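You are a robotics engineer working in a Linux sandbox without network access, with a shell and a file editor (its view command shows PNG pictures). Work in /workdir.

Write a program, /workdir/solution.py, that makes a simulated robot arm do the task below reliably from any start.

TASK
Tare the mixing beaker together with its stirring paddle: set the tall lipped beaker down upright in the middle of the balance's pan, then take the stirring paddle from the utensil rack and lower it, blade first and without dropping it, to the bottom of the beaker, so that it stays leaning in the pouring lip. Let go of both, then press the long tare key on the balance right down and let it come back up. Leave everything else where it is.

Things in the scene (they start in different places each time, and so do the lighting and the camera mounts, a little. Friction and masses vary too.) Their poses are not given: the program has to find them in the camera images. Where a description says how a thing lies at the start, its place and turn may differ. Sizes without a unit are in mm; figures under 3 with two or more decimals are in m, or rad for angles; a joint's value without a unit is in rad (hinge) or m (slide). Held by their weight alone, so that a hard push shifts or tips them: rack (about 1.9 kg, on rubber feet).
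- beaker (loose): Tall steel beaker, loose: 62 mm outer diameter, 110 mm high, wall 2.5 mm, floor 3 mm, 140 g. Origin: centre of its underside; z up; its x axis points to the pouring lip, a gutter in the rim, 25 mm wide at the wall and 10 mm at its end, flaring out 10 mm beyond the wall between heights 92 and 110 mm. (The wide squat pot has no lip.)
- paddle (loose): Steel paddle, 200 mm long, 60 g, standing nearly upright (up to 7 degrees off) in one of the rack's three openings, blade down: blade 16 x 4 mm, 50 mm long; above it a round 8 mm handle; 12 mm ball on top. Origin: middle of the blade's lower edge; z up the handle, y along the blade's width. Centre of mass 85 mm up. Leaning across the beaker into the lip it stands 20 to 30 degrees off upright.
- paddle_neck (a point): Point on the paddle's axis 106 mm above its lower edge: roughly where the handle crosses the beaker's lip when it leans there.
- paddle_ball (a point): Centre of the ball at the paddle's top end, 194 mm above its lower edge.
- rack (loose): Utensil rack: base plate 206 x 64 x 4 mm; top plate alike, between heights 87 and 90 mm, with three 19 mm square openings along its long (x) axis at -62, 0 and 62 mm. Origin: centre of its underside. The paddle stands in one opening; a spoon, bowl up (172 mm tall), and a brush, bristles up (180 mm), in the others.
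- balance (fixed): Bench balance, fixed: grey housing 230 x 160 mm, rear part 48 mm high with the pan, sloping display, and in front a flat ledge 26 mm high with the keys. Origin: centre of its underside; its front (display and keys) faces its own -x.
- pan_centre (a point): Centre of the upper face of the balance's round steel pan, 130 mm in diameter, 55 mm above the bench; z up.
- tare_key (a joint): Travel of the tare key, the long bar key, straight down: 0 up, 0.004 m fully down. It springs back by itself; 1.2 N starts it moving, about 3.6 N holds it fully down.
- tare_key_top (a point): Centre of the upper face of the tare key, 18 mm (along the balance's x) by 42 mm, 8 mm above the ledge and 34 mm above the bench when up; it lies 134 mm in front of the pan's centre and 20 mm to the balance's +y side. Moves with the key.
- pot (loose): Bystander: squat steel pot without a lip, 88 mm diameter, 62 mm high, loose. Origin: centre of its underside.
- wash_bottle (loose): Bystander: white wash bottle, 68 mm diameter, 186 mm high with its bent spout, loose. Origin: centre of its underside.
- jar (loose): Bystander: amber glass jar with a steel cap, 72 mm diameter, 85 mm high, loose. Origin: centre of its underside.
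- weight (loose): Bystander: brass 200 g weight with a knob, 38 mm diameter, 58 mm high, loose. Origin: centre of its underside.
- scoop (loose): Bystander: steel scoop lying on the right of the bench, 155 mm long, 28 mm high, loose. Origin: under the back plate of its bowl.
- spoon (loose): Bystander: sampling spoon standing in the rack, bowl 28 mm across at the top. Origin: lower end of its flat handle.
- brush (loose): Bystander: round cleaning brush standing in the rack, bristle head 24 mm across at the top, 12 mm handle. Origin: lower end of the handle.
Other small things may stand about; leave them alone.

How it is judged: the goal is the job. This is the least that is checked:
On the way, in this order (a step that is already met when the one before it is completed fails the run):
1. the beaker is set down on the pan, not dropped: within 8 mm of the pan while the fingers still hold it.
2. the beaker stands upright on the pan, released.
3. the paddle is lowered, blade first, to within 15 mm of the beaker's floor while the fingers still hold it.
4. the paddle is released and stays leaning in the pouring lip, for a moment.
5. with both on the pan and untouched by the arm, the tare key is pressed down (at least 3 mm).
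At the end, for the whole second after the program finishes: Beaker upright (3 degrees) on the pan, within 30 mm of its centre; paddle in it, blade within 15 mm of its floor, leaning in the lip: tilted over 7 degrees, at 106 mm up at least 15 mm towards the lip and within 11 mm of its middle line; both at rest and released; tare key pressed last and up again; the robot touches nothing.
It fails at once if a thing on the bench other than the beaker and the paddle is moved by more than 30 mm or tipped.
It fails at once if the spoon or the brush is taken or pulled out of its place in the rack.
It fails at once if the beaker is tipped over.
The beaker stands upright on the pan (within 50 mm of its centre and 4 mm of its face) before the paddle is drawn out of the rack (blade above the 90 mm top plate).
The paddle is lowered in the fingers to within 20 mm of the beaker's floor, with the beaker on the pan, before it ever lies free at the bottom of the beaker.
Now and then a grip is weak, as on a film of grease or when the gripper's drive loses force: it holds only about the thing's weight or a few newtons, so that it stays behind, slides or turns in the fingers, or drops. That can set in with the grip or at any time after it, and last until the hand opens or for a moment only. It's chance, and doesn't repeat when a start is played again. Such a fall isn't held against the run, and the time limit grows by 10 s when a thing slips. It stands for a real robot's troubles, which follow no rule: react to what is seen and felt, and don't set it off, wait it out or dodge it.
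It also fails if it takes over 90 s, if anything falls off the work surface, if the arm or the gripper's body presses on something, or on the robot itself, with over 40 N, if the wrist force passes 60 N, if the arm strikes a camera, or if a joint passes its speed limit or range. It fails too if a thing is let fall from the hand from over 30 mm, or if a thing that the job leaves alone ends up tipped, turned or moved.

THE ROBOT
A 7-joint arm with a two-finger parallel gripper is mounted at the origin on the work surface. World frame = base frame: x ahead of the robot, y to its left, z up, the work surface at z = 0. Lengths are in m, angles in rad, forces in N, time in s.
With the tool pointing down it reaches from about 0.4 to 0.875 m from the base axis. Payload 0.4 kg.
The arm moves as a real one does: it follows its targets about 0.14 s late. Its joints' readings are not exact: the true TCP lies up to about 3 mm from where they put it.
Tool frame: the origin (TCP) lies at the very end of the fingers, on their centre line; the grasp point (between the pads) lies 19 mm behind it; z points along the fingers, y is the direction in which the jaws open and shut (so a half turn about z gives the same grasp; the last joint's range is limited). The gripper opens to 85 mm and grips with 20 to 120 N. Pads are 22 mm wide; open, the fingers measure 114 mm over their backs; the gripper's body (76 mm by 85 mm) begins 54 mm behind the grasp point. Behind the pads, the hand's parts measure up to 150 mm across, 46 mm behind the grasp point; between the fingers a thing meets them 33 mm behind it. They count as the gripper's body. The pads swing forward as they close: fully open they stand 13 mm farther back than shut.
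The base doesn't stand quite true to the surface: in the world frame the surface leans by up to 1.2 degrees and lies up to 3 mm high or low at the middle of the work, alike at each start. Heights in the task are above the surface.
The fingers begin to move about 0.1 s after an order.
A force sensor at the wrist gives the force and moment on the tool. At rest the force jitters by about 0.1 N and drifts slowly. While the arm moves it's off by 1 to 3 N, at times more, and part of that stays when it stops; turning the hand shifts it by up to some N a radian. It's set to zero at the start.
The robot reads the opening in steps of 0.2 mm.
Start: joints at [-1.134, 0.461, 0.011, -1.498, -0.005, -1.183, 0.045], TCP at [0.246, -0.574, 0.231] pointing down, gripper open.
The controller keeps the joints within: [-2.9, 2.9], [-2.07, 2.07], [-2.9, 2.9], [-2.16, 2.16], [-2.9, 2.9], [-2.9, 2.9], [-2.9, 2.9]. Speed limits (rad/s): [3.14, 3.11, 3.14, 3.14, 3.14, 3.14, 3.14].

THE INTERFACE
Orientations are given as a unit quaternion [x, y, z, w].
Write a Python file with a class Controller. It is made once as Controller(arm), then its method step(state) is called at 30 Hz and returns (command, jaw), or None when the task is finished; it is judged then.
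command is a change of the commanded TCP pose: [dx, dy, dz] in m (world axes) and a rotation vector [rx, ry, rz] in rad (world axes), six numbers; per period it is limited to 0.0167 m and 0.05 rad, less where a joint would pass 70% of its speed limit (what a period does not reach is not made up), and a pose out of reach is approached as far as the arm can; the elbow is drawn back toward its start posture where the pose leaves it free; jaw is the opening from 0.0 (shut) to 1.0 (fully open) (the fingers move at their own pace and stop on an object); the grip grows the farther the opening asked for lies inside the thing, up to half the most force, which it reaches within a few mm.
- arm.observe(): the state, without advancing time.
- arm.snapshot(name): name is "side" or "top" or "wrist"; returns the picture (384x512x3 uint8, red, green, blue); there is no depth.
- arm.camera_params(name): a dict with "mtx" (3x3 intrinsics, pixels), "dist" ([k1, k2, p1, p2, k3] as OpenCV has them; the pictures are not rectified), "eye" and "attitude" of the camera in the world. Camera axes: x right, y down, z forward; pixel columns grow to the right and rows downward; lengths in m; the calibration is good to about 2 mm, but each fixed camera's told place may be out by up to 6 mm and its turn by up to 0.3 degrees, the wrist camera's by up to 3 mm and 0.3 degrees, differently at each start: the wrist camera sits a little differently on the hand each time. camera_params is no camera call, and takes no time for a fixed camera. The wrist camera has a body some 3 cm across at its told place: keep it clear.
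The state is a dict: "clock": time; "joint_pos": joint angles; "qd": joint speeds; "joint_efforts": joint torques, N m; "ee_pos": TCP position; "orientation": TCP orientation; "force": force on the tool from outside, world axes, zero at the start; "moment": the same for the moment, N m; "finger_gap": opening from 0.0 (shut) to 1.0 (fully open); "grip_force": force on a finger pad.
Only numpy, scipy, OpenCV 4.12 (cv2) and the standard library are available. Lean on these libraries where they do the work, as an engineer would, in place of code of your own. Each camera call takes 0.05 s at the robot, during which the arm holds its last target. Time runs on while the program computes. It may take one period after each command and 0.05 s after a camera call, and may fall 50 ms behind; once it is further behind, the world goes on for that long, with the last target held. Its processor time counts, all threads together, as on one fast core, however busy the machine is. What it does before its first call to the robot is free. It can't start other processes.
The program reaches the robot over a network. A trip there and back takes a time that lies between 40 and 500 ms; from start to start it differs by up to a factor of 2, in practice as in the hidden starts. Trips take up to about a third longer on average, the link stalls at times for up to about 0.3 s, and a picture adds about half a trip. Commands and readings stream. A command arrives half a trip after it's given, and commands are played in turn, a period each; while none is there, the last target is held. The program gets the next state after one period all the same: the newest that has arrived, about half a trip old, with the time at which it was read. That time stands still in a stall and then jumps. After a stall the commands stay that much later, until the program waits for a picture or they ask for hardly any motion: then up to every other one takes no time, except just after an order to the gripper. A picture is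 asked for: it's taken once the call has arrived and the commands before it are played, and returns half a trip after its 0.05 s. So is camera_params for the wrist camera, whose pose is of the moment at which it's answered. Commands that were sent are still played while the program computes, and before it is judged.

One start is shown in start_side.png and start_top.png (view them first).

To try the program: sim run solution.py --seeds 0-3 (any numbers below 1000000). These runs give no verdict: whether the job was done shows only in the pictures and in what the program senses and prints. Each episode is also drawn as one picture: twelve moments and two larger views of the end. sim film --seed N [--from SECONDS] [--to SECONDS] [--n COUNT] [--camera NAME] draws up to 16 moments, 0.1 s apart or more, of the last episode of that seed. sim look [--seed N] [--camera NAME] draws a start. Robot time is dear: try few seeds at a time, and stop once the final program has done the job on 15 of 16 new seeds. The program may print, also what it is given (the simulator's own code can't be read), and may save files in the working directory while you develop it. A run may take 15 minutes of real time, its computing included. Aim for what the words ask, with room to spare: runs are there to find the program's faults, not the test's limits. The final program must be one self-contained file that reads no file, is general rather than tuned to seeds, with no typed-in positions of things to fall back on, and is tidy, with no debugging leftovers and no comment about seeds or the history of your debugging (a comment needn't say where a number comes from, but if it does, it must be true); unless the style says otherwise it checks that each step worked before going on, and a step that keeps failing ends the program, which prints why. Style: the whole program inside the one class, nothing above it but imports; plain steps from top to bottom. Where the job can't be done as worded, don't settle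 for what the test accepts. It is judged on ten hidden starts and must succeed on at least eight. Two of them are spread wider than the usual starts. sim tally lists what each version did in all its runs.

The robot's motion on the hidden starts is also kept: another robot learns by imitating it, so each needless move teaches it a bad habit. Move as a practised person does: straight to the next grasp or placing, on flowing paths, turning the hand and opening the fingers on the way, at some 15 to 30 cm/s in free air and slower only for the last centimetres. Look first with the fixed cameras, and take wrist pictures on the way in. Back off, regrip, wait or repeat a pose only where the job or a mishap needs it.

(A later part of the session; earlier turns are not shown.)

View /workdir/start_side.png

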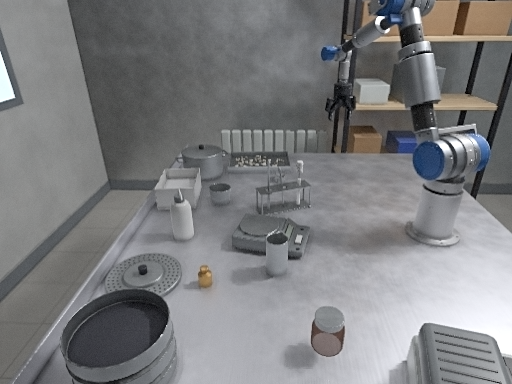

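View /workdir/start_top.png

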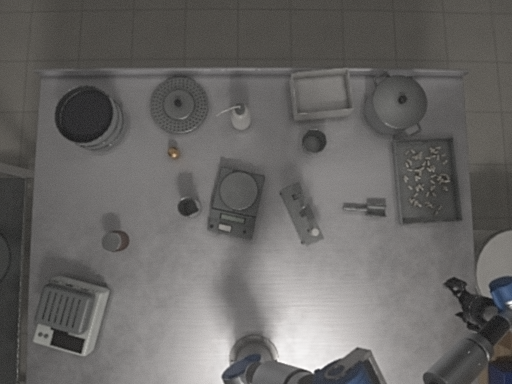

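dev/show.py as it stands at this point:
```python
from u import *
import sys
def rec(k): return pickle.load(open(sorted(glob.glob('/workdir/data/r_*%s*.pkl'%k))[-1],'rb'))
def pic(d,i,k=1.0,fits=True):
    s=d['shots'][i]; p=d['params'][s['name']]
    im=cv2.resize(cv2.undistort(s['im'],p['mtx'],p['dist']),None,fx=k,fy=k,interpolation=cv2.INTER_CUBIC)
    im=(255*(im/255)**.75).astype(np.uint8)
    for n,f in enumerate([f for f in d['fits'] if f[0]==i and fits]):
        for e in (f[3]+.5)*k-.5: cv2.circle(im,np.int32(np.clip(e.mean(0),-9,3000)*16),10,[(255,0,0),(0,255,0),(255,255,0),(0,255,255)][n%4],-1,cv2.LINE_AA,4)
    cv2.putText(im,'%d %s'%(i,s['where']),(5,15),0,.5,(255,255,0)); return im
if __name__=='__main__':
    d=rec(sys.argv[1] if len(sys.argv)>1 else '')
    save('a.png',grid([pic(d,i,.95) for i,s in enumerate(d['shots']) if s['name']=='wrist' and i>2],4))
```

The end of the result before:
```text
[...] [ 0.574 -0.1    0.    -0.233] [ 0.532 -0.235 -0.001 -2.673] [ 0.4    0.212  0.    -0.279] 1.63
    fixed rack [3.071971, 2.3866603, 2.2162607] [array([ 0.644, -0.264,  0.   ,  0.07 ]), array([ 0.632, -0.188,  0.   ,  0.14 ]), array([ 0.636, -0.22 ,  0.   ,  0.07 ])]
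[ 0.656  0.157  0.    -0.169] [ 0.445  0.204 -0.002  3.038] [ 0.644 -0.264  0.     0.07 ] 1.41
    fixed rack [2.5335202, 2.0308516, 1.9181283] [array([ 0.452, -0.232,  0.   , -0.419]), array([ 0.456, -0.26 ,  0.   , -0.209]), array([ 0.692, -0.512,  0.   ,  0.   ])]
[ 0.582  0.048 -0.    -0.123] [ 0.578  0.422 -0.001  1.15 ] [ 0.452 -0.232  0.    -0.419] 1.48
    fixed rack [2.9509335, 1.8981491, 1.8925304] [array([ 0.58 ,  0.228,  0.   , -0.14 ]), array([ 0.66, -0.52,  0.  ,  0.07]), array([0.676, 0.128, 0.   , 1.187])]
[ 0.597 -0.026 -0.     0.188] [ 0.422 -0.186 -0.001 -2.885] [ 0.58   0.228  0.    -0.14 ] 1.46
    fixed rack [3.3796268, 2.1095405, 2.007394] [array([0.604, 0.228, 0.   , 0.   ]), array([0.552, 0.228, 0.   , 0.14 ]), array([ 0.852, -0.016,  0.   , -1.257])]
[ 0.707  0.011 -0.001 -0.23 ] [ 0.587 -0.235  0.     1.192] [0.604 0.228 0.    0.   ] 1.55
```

```bash
cd /workdir; python dev/mk.py; sim run dev/run.py --seeds 0; cd dev; python show.py
```

View /workdir/pics/a.png

```text
seed 0: ran (29.47 s, 0.53 s of it while the program computed)
  peaks (forces smoothed over 0.04 s; joint_speed as a share of its limit): {'wrist_N': 32.94, 'joint_speed': 0.59}
  printed:
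    0.0 fixed balance 0.6842
    0.0 fixed beaker [np.float32(0.7827677), np.float32(0.6127624), np.float32(0.5350478)] [(array([ 0.6187,  0.2152, -0.0028,  1.9427]), np.float64(0.7372142472050407))]
    0.0 fixed rack [np.float32(2.603286), np.float32(1.968104), np.float32(1.8879151)] [array([ 0.424 , -0.264 ,  0.    ,  0.2793]), array([ 0.368 , -0.272 ,  0.    ,  0.0698]), array([ 0.692 , -0.512 ,  0.    , -0.0698])]
    0.0 survey [ 0.5749  0.0052 -0.0005 -0.2468] [ 0.6187  0.2152 -0.0028  1.9427] [ 0.424  -0.264   0.      0.2793]
    0.0 mount [-0.002   0.0002 -0.0037 -0.0004] 0.6481
    4.7 beaker [0.616  0.209  0.0065 1.9512] 0.7064
    6.4 gap 0.0604 65.7026
    8.8 balance [ 0.5719  0.0026 -0.0002 -0.2729] 0.3688
    8.8 held [ 0.0005 -0.0018 -0.0803  0.0386] 0.3372
    9.9 touch True [ 0.0004 -0.0002  0.0062]
    10.4 placed [-0.0001 -0.0008  0.004   0.0047] 0.3632
    12.6 rack [ 0.4216 -0.2699  0.0024  0.2789] 0.4083
    12.6 slot -0.062 [0.0205 0.0191 0.0006 0.0047] 0.2374
    12.6 slot 0.0 [0.0012 0.0003 0.0006 0.0021] 0.5672
    12.6 slot 0.062 [-0.0023  0.0181 -0.0021  0.0053] 0.3253
    15.3 gap 0.0062 58.4625
    15.3 rack2 [ 0.0002  0.0017 -0.0013 -0.0025] 0.365
    17.0 caught False [-0.0001 -0.      0.0086]
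    19.6 beaker3 [0.5701 0.0011 0.0628 3.4926] 0.5711 [0.5718 0.0018 0.0587 3.5489]
    19.6 balance3 [ 0.5713  0.0024 -0.0004 -0.2441] 0.6413
    22.2 floor True [ 0.0001 -0.0003  0.001 ]
    26.4 key True [ 0.0006  0.     -0.0002]
    Done.
    saved /workdir/data/r_1799223665_101192.pkl
seed 0 drawn, picture: /workdir/pics/film_19_0.png
1 run
```

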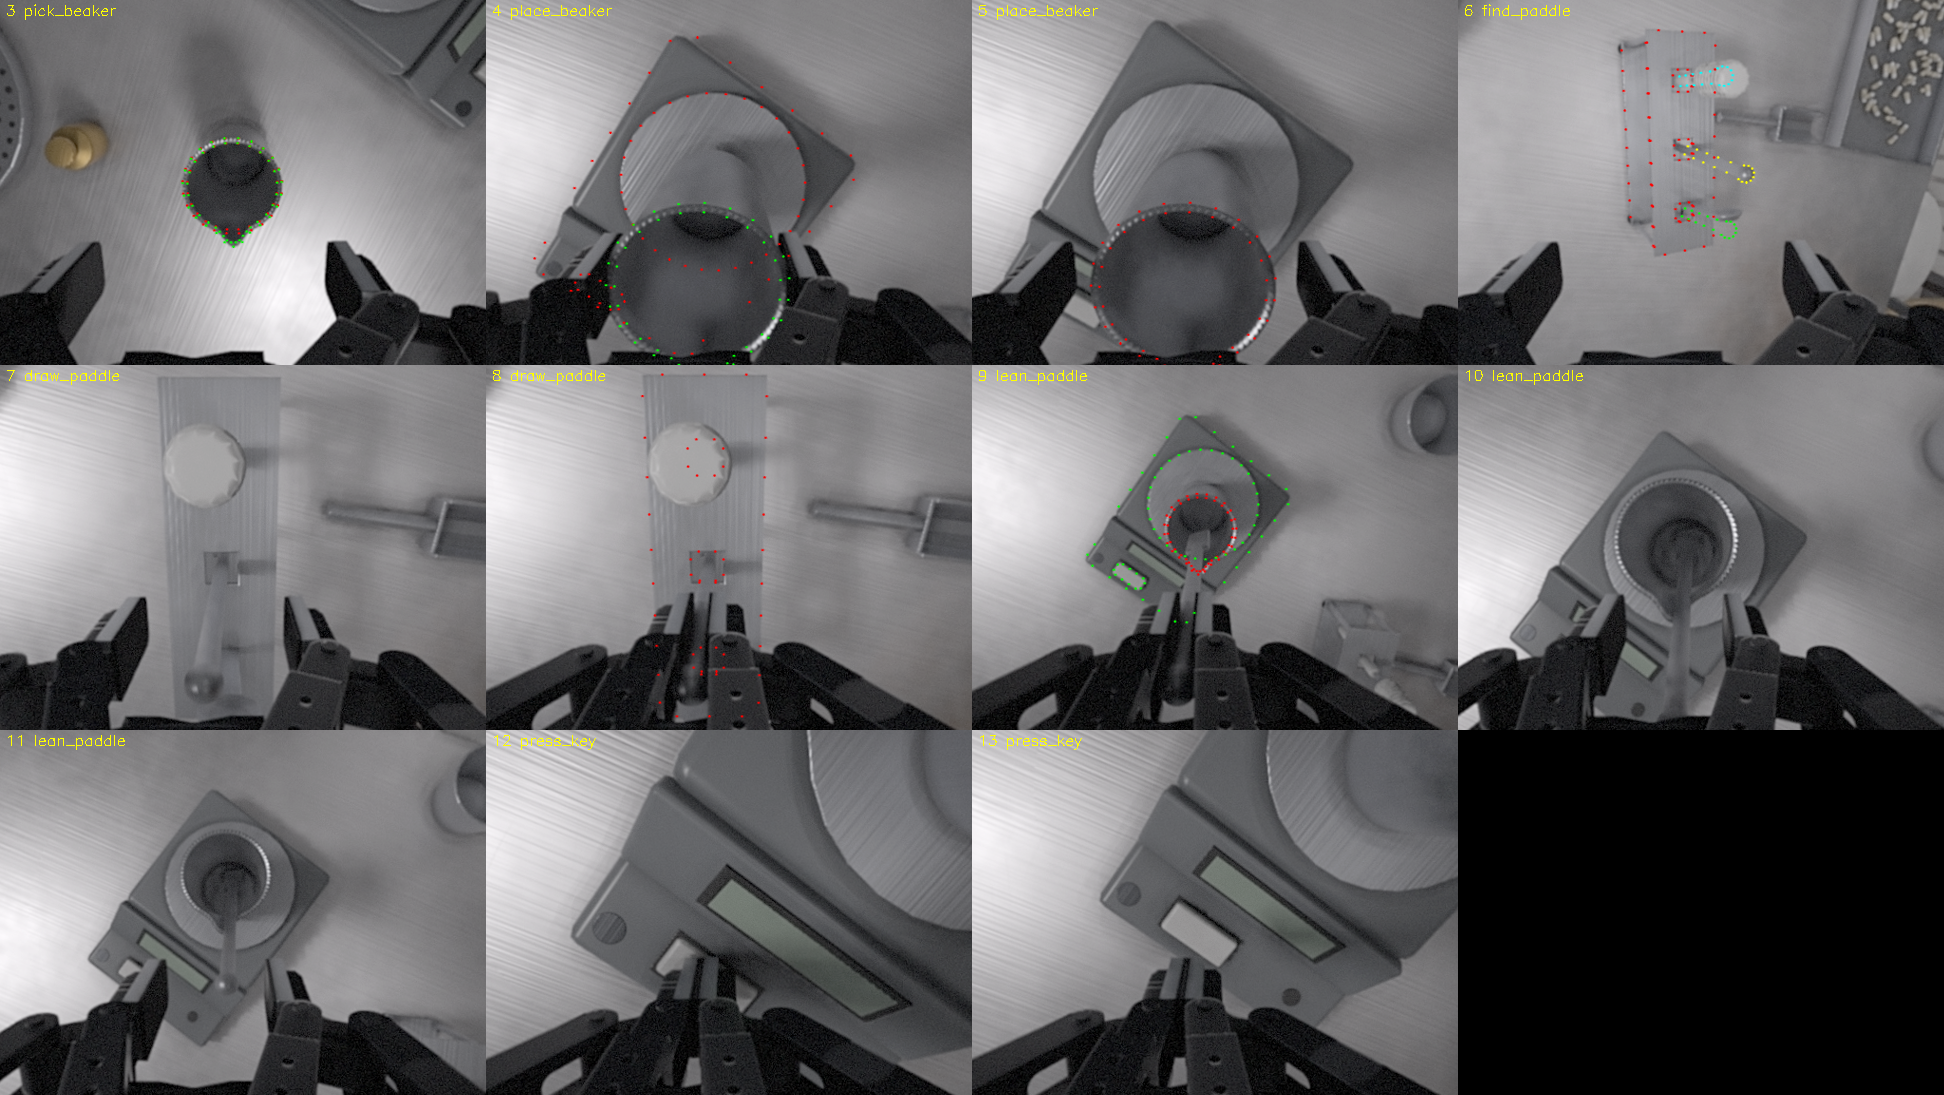

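```bash
cd /workdir/dev; cat > tr.py <<'E'
from show import *
np.set_printoptions(precision=1,suppress=True,linewidth=200)
d=rec(sys.argv[1]); a=list(map(float,sys.argv[3:])); k=int(sys.argv[2])
for st,tg,j in d['log'][::k]:
    if any(x<=st['clock']<=y for x,y in zip(a[::2],a[1::2])): print('%.2f z %.1f tz %.1f'%(st['clock'],st['ee_pos'][2]*1e3,tg[2]*1e3),'exy',(st['ee_pos']-tg[:3])[:2]*1e3,'F',st['force'],'M',st['moment']*100,'gap %.1f j%.0f gf %.0f'%(st['finger_gap']*85,j*85,st['grip_force']))
E
python tr.py 101192 2 5.7 7 9.2 10.6 14.7 17.2 21.5 22.8 25.8 27.3
```

View /workdir/pics/film_19_0.png

```text
5.72 z 108.0 tz 86.2 exy [1.1 0.1] F [ 0.4 -0.7  0.3] M [ 0.2 -0.9  0.3] gap 84.9 j85 gf 0
5.79 z 100.6 tz 84.8 exy [0.9 0.2] F [ 0.3 -0.5  0.4] M [ 1.1 -1.  -0.1] gap 84.9 j85 gf 0
5.85 z 95.3 tz 84.5 exy [0.7 0.2] F [ 0.3 -0.2 -0.3] M [ 1.3 -1.  -0. ] gap 84.9 j85 gf 0
5.92 z 90.3 tz 84.5 exy [0.3 0.1] F [ 0.4 -0.2  0. ] M [-0.4  0.1 -0.2] gap 84.9 j45 gf 0
5.99 z 86.7 tz 84.5 exy [-0.  0.] F [ 0.4  0.3 -0.2] M [ 0.5 -0.4 -0.4] gap 84.9 j45 gf 0
6.05 z 85.5 tz 84.5 exy [-0.1 -0. ] F [ 0.1  0.1 -0. ] M [ 1.1 -0.8  0.2] gap 84.9 j45 gf 0
6.12 z 85.1 tz 84.5 exy [-0.2 -0.1] F [ 0.1  0.2 -0.2] M [ 0.9 -0.8  0.4] gap 83.6 j45 gf 0
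6.19 z 84.9 tz 84.5 exy [-0.5 -0.2] F [ 0.1  0.  -0.1] M [ 0.9 -0.8 -0.4] gap 74.0 j45 gf 0
6.26 z 84.8 tz 84.5 exy [-0.8 -0.3] F [ 0.  -0.   0.1] M [ 0.4 -0.4 -0.3] gap 64.9 j45 gf 0
6.33 z 85.1 tz 84.5 exy [-0.4 -0.3] F [-0.2  0.1  5.7] M [-0.4 27.  -1.1] gap 60.4 j45 gf 66
6.39 z 85.2 tz 84.6 exy [-0.5 -0.3] F [1.3 0.5 4. ] M [ 10.5 -19.4  -0.5] gap 60.4 j45 gf 66
6.45 z 85.2 tz 85.8 exy [-0.6 -0.2] F [1.4 0.6 3.4] M [ 10.3 -24.3  -0.1] gap 60.4 j45 gf 66
6.53 z 85.1 tz 89.9 exy [-0.5 -0.3] F [0.4 0.2 4.6] M [0.  6.  0.5] gap 60.4 j45 gf 66
6.59 z 84.9 tz 97.8 exy [-0.5 -0.2] F [1.1 0.5 1.7] M [  3.8 -13.4   0.1] gap 60.9 j45 gf 39
6.65 z 84.9 tz 108.6 exy [-0.7 -0.2] F [ 0.8  0.2 -1.5] M [ 2.9 -5.5 -0.3] gap 61.1 j45 gf 32
6.72 z 85.4 tz 120.5 exy [-2.2 -0.6] F [ 0.2  0.  -1.4] M [-0.  -0.2  0.9] gap 61.1 j45 gf 31
6.79 z 87.8 tz 132.5 exy [-3.2 -0.9] F [-0.1 -0.2 -2.9] M [ 0.3  0.3 -0.5] gap 61.1 j45 gf 31
6.86 z 95.3 tz 144.3 exy [-3.3 -0.8] F [ 0.3 -0.3 -2. ] M [0.1 1.4 0.5] gap 61.1 j45 gf 31
6.92 z 107.5 tz 154.9 exy [-2.   0.6] F [-0.7  0.2 -1.2] M [ 0.2 -0.8  0.7] gap 61.1 j45 gf 31
6.99 z 121.4 tz 162.4 exy [-0.   4.6] F [ 0.5 -0.2 -0.9] M [ 0.6 -1.3 -0.8] gap 61.1 j45 gf 31
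9.22 z 163.6 tz 154.4 exy [1.2 0.9] F [-6.7 -4.3 -1.4] M [-14.1  22.5   6.5] gap 61.1 j45 gf 31
9.29 z 163.6 tz 149.4 exy [1.9 1.3] F [-6.6 -4.3 -1.4] M [-13.8  23.8   7.2] gap 61.1 j45 gf 31
9.36 z 163.2 tz 144.8 exy [2.8 1.5] F [-6.5 -4.  -0.7] M [-13.6  21.8   6.5] gap 61.1 j45 gf 31
9.42 z 161.2 tz 141.2 exy [3.2 1.6] F [-6.5 -4.3 -0.4] M [-14.3  21.6   7.4] gap 61.1 j45 gf 31
9.45 z 159.3 tz 139.0 exy [3.1 1.6] F [-6.5 -4.2 -0.5] M [-14.5  22.    5.9] gap 61.1 j45 gf 31
9.55 z 151.1 tz 137.6 exy [1.6 0.9] F [-6.4 -4.3 -1.7] M [-14.3  22.6   6.1] gap 61.1 j45 gf 31
9.62 z 145.9 tz 136.6 exy [0.3 0.4] F [-6.1 -4.4 -1.4] M [-14.9  24.9   7.1] gap 61.1 j45 gf 31
9.69 z 143.1 tz 135.6 exy [0.1 0.3] F [-6.4 -4.4 -1.4] M [-15.2  22.9   6.1] gap 61.1 j45 gf 31
9.76 z 140.9 tz 134.6 exy [0.1 0.2] F [-6.4 -4.3 -1.3] M [-14.1  21.2   6.4] gap 61.1 j45 gf 31
9.82 z 139.7 tz 139.7 exy [0. 0.] F [-5.7 -4.8  3.6] M [-14.5  17.4   8.8] gap 61.1 j45 gf 31
9.89 z 138.5 tz 139.7 exy [ 0.  -0.1] F [-6.8 -4.4  3. ] M [-5.9 25.4  9.1] gap 61.1 j85 gf 31
9.96 z 138.3 tz 139.7 exy [ 0.1 -0.1] F [-8.  -4.  17.8] M [24.9 63.8  7.6] gap 60.6 j85 gf 64
10.02 z 138.3 tz 139.7 exy [ 0.1 -0.1] F [-8.6 -3.9 19.8] M [34.8 80.3  7.3] gap 60.6 j85 gf 64
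10.08 z 138.4 tz 139.7 exy [ 0. -0.] F [-6.5 -4.3  7.3] M [-2.3 31.2  7.2] gap 60.6 j85 gf 63
10.16 z 138.3 tz 139.7 exy [-1.2  0. ] F [-6.4 -3.8  0.2] M [-13.6  19.8   6.4] gap 67.6 j85 gf 0
10.22 z 138.3 tz 139.7 exy [-2. -0.] F [-6.9 -4.2 -0.2] M [-14.3  24.    7.2] gap 75.4 j85 gf 0
10.28 z 138.5 tz 139.7 exy [-1.9 -0. ] F [-6.7 -4.4  0.2] M [-14.9  23.3   6.8] gap 83.8 j85 gf 0
10.36 z 139.0 tz 139.7 exy [-1.4 -0.1] F [-6.5 -4.5  0. ] M [-14.9  22.3   6.4] gap 84.9 j85 gf 0
14.74 z 155.0 tz 155.4 exy [0.  0.3] F [-6.5 -3.8 -0. ] M [-13.7  21.8   7.1] gap 55.1 j0 gf 0
14.81 z 155.0 tz 155.4 exy [-0.1  0.2] F [-6.4 -3.7  0.1] M [-12.9  22.2   6. ] gap 55.1 j0 gf 0
14.87 z 154.9 tz 155.4 exy [-0.1  0.1] F [-6.5 -3.8 -0.1] M [-13.4  22.    6.1] gap 53.5 j0 gf 0
14.94 z 154.7 tz 155.4 exy [-0.2  0.1] F [-6.5 -3.9 -0. ] M [-12.8  22.    6.1] gap 43.0 j0 gf 0
15.00 z 154.5 tz 155.4 exy [-0.2  0.2] F [-6.5 -3.8 -0.1] M [-12.4  22.2   5.6] gap 34.3 j0 gf 0
15.07 z 154.3 tz 155.4 exy [-0.3  0.2] F [-6.5 -3.8  0.1] M [-13.3  21.3   6.8] gap 23.2 j0 gf 0
15.13 z 154.1 tz 155.4 exy [-0.4  0.2] F [-6.7 -3.7  0.1] M [-12.8  21.7   6.3] gap 14.5 j0 gf 0
15.21 z 154.0 tz 155.4 exy [-0.4  0.3] F [-7.1 -2.7  2.9] M [22.6 39.9  6.1] gap 6.5 j0 gf 59
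15.28 z 154.2 tz 155.4 exy [-0.3  0.2] F [-6.4 -3.9 -0.5] M [-14.4  21.5   6.2] gap 6.2 j0 gf 58
15.51 z 155.4 tz 155.8 exy [-0.2 -0. ] F [-6.6 -3.9 -0.6] M [-13.2  22.8   5.8] gap 6.2 j0 gf 58
15.57 z 155.5 tz 157.1 exy [-0.  -0.2] F [-6.4 -3.9 -0.6] M [-12.9  22.4   6.1] gap 6.2 j0 gf 58
15.63 z 155.7 tz 159.8 exy [ 0.2 -0.4] F [-6.4 -3.9 -0.7] M [-12.8  22.5   6.5] gap 6.2 j0 gf 58
15.70 z 155.9 tz 163.4 exy [ 0.5 -0.8] F [-6.5 -3.8 -0.7] M [-12.7  22.6   6.1] gap 6.2 j0 gf 58
15.78 z 156.7 tz 167.2 exy [ 0.8 -1.1] F [-6.1 -3.8 -0.8] M [-14.2  18.7   6. ] gap 6.2 j0 gf 58
15.83 z 157.9 tz 171.0 exy [ 0.3 -0.8] F [-6.2 -3.7 -0.8] M [-13.4  22.1   6.8] gap 6.2 j0 gf 58
15.91 z 160.5 tz 174.6 exy [-0.8 -0.2] F [-6.1 -3.5 -1.1] M [-13.5  22.    6.2] gap 6.2 j0 gf 58
15.97 z 163.6 tz 177.9 exy [-1.8  0.5] F [-6.7 -3.4 -1. ] M [-11.1  24.6   6. ] gap 6.2 j0 gf 58
16.04 z 167.7 tz 180.7 exy [-1.7  0.6] F [-6.2 -4.1 -0.6] M [-12.9  22.7   6.5] gap 6.2 j0 gf 58
16.11 z 171.9 tz 182.8 exy [-1.2  0.5] F [-6.4 -3.8 -0.3] M [-13.3  22.7   6.3] gap 6.2 j0 gf 58
16.17 z 175.4 tz 184.4 exy [-0.8  0.3] F [-6.5 -4.  -0.6] M [-12.5  21.8   6.1] gap 6.2 j0 gf 58
16.24 z 179.1 tz 185.8 exy [-0.4  0.2] F [-6.3 -4.  -0.6] M [-13.   21.6   5.8] gap 6.2 j0 gf 58
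16.31 z 181.7 tz 187.1 exy [-0.3  0.1] F [-6.5 -4.1 -0.5] M [-13.   22.9   6.2] gap 6.2 j0 gf 58
16.38 z 183.6 tz 188.4 exy [-0.2  0. ] F [-6.7 -4.1 -0.7] M [-13.2  22.6   6.4] gap 6.2 j0 gf 58
16.40 z 184.3 tz 189.8 exy [-0.2  0. ] F [-6.9 -4.  -0.6] M [-12.6  22.2   6.6] gap 6.2 j0 gf 58
16.50 z 186.4 tz 191.2 exy [-0.2  0. ] F [-6.4 -3.7 -0.7] M [-12.5  21.6   5.9] gap 6.2 j0 gf 58
16.57 z 187.4 tz 192.8 exy [-0.1 -0. ] F [-6.4 -3.7 -0.6] M [-13.2  21.7   6.2] gap 6.2 j0 gf 58
16.64 z 188.2 tz 194.7 exy [-0.1 -0. ] F [-6.5 -3.6 -0.7] M [-13.2  22.8   6.4] gap 6.2 j0 gf 58
16.70 z 189.0 tz 196.7 exy [-0.2  0. ] F [-6.7 -3.6 -0.9] M [-12.6  22.4   6.1] gap 6.2 j0 gf 58
16.77 z 190.2 tz 198.2 exy [-0.2  0. ] F [-6.7 -3.8 -0.8] M [-13.1  22.7   6.2] gap 6.2 j0 gf 58
16.83 z 191.7 tz 198.8 exy [-0.1  0. ] F [-6.4 -3.7 -0.8] M [-13.   21.7   6.9] gap 6.2 j0 gf 58
16.91 z 193.7 tz 199.0 exy [-0.1 -0. ] F [-6.2 -3.9 -0.8] M [-13.6  22.2   6.4] gap 6.2 j0 gf 58
16.98 z 195.6 tz 199.1 exy [-0.1 -0. ] F [-6.7 -3.9 -0.7] M [-13.4  22.2   6.5] gap 6.2 j0 gf 58
17.04 z 197.5 tz 199.9 exy [ 0.  -0.1] F [-6.5 -4.  -0.2] M [-12.   21.8   5.9] gap 6.2 j0 gf 58
17.11 z 198.7 tz 202.6 exy [ 0.1 -0.1] F [-6.5 -3.6 -0.1] M [-13.1  21.6   6.5] gap 6.2 j0 gf 58
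17.18 z 199.3 tz 207.9 exy [ 0.1 -0.1] F [-6.5 -3.7 -0.5] M [-13.1  22.8   6. ] gap 6.2 j0 gf 58
21.55 z 206.2 tz 203.4 exy [0.3 4.2] F [-7.2 -4.  -2.1] M [-26.3  44.2   5.9] gap 6.2 j0 gf 58
21.62 z 203.1 tz 202.4 exy [-0.6  3.6] F [-6.5 -4.1 -2.4] M [-26.8  47.1   5. ] gap 6.2 j0 gf 58
21.68 z 201.9 tz 201.5 exy [-0.6  3.1] F [-6.5 -4.2 -2.3] M [-26.3  46.1   5.5] gap 6.2 j0 gf 58
21.75 z 201.7 tz 200.5 exy [-0.1  2.3] F [-6.2 -3.8 -2. ] M [-25.8  44.5   5.6] gap 6.2 j0 gf 58
21.81 z 201.7 tz 199.5 exy [0.3 1.8] F [-6.1 -4.1 -2. ] M [-25.4  44.7   4.6] gap 6.2 j0 gf 58
21.88 z 201.4 tz 198.5 exy [0.6 1.2] F [-6.2 -4.3 -1.8] M [-26.   44.6   5. ] gap 6.2 j0 gf 58
21.95 z 200.9 tz 197.5 exy [0.6 0.9] F [-6.2 -4.1 -1.9] M [-25.9  45.3   4.6] gap 6.2 j0 gf 58
22.01 z 200.4 tz 196.5 exy [0.6 0.6] F [-6.2 -4.  -1.9] M [-25.7  45.2   5.7] gap 6.2 j0 gf 58
22.07 z 199.9 tz 195.5 exy [0.6 0.3] F [-6.4 -4.2 -1.5] M [-18.3  47.    7.9] gap 6.2 j0 gf 58
22.15 z 199.4 tz 199.4 exy [0. 0.] F [-7.8 -3.7  1.3] M [ 4.5 57.3 16.2] gap 6.2 j0 gf 59
22.22 z 199.1 tz 199.4 exy [ 0.1 -0.3] F [-9.3 -3.8  5.1] M [23.1 73.6 24.2] gap 6.2 j40 gf 59
22.28 z 198.9 tz 199.4 exy [ 0.1 -0.7] F [-10.5  -3.6   7.7] M [41.7 84.  32.1] gap 6.2 j40 gf 60
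22.34 z 198.9 tz 199.4 exy [-0. -1.] F [-9.7 -2.6  5.4] M [59.3 82.3 37.7] gap 6.2 j40 gf 60
22.42 z 198.8 tz 199.4 exy [-0.1 -1.9] F [-6.1 -3.9 -1.4] M [-22.8  39.2   4.9] gap 13.4 j40 gf 0
22.48 z 198.8 tz 199.4 exy [-0.6 -2.5] F [-6.2 -4.4 -1.4] M [-25.1  40.8   4.5] gap 22.1 j40 gf 0
22.54 z 198.7 tz 199.4 exy [-1.1 -2.6] F [-6.2 -4.2 -1.5] M [-24.3  41.    4.9] gap 31.9 j40 gf 0
22.62 z 198.6 tz 199.4 exy [-1.4 -2.1] F [-6.4 -4.3 -1.4] M [-23.5  41.5   4.8] gap 39.9 j40 gf 0
22.68 z 198.6 tz 199.5 exy [-1.5 -1.6] F [-6.2 -4.4 -1.6] M [-23.9  40.6   4.9] gap 39.9 j40 gf 0
25.81 z 55.3 tz 37.5 exy [2.8 0.5] F [-6.7 -4.6 -0.1] M [-15.   22.9   6.4] gap 0.0 j0 gf 0
25.88 z 48.8 tz 36.3 exy [2.2 0.4] F [-6.6 -4.4  0. ] M [-14.4  22.8   7. ] gap 0.0 j0 gf 0
25.95 z 44.2 tz 35.3 exy [1.6 0.2] F [-6.4 -4.4  0.2] M [-14.7  23.6   7.3] gap 0.0 j0 gf 0
26.01 z 41.2 tz 34.3 exy [1.1 0.1] F [-7.  -4.6  0.1] M [-14.9  23.4   7. ] gap 0.0 j0 gf 0
26.08 z 38.7 tz 33.3 exy [0.7 0.1] F [-6.8 -4.6  0.3] M [-15.3  22.8   6.8] gap 0.0 j0 gf 0
26.15 z 37.3 tz 32.3 exy [0.6 0.1] F [-6.7 -4.6  1.6] M [-13.   30.    6.7] gap 0.0 j0 gf 1
26.22 z 36.2 tz 31.3 exy [0.6 0.1] F [-7.4 -4.3  2.2] M [-11.7  35.3   6.6] gap 0.0 j0 gf 1
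26.27 z 35.3 tz 30.3 exy [0.6 0.1] F [-7.6 -4.3  2.9] M [-11.6  39.4   7.1] gap 0.0 j0 gf 1
26.34 z 34.3 tz 29.3 exy [0.6 0.1] F [-7.5 -4.5  3.5] M [-10.8  40.7   6.9] gap 0.0 j0 gf 2
26.41 z 33.6 tz 33.8 exy [ 0. -0.] F [-9.4 -2.7 24.8] M [22.  80.4  7.2] gap 0.0 j0 gf 12
26.48 z 33.5 tz 33.8 exy [ 0. -0.] F [-11.2  -2.5  31.5] M [ 24.9 113.3   7. ] gap 0.0 j0 gf 16
26.55 z 33.5 tz 33.8 exy [ 0. -0.] F [-11.8  -2.3  32.2] M [ 28.4 125.7   6.2] gap 0.0 j0 gf 16
26.62 z 33.6 tz 33.9 exy [ 0. -0.] F [-9.7 -2.5 24.9] M [23.1 82.8  7.3] gap 0.0 j0 gf 12
26.85 z 33.9 tz 34.9 exy [-0.  0.] F [-6.5 -3.1 14.1] M [12.2 20.9  7.2] gap 0.0 j0 gf 7
26.92 z 33.9 tz 38.2 exy [-0.  0.] F [-6.2 -3.2 13.5] M [11.2 17.4  7.2] gap 0.0 j0 gf 7
26.92 z 33.9 tz 44.9 exy [0.1 0. ] F [-6.2 -3.2 13.5] M [11.2 17.4  7.2] gap 0.0 j0 gf 7
26.92 z 33.9 tz 53.9 exy [0.2 0. ] F [-6.2 -3.2 13.5] M [11.2 17.4  7.2] gap 0.0 j0 gf 7
26.92 z 33.9 tz 63.8 exy [0.3 0. ] F [-6.2 -3.2 13.5] M [11.2 17.4  7.2] gap 0.0 j0 gf 7
27.18 z 34.0 tz 73.7 exy [0.3 0.1] F [-4.2 -3.4  7.2] M [  6.6 -23.2   6.8] gap 0.0 j0 gf 4
27.26 z 34.1 tz 82.7 exy [0.4 0.1] F [-3.3 -3.3  5.6] M [  8.1 -38.3   6. ] gap 0.0 j0 gf 3
```

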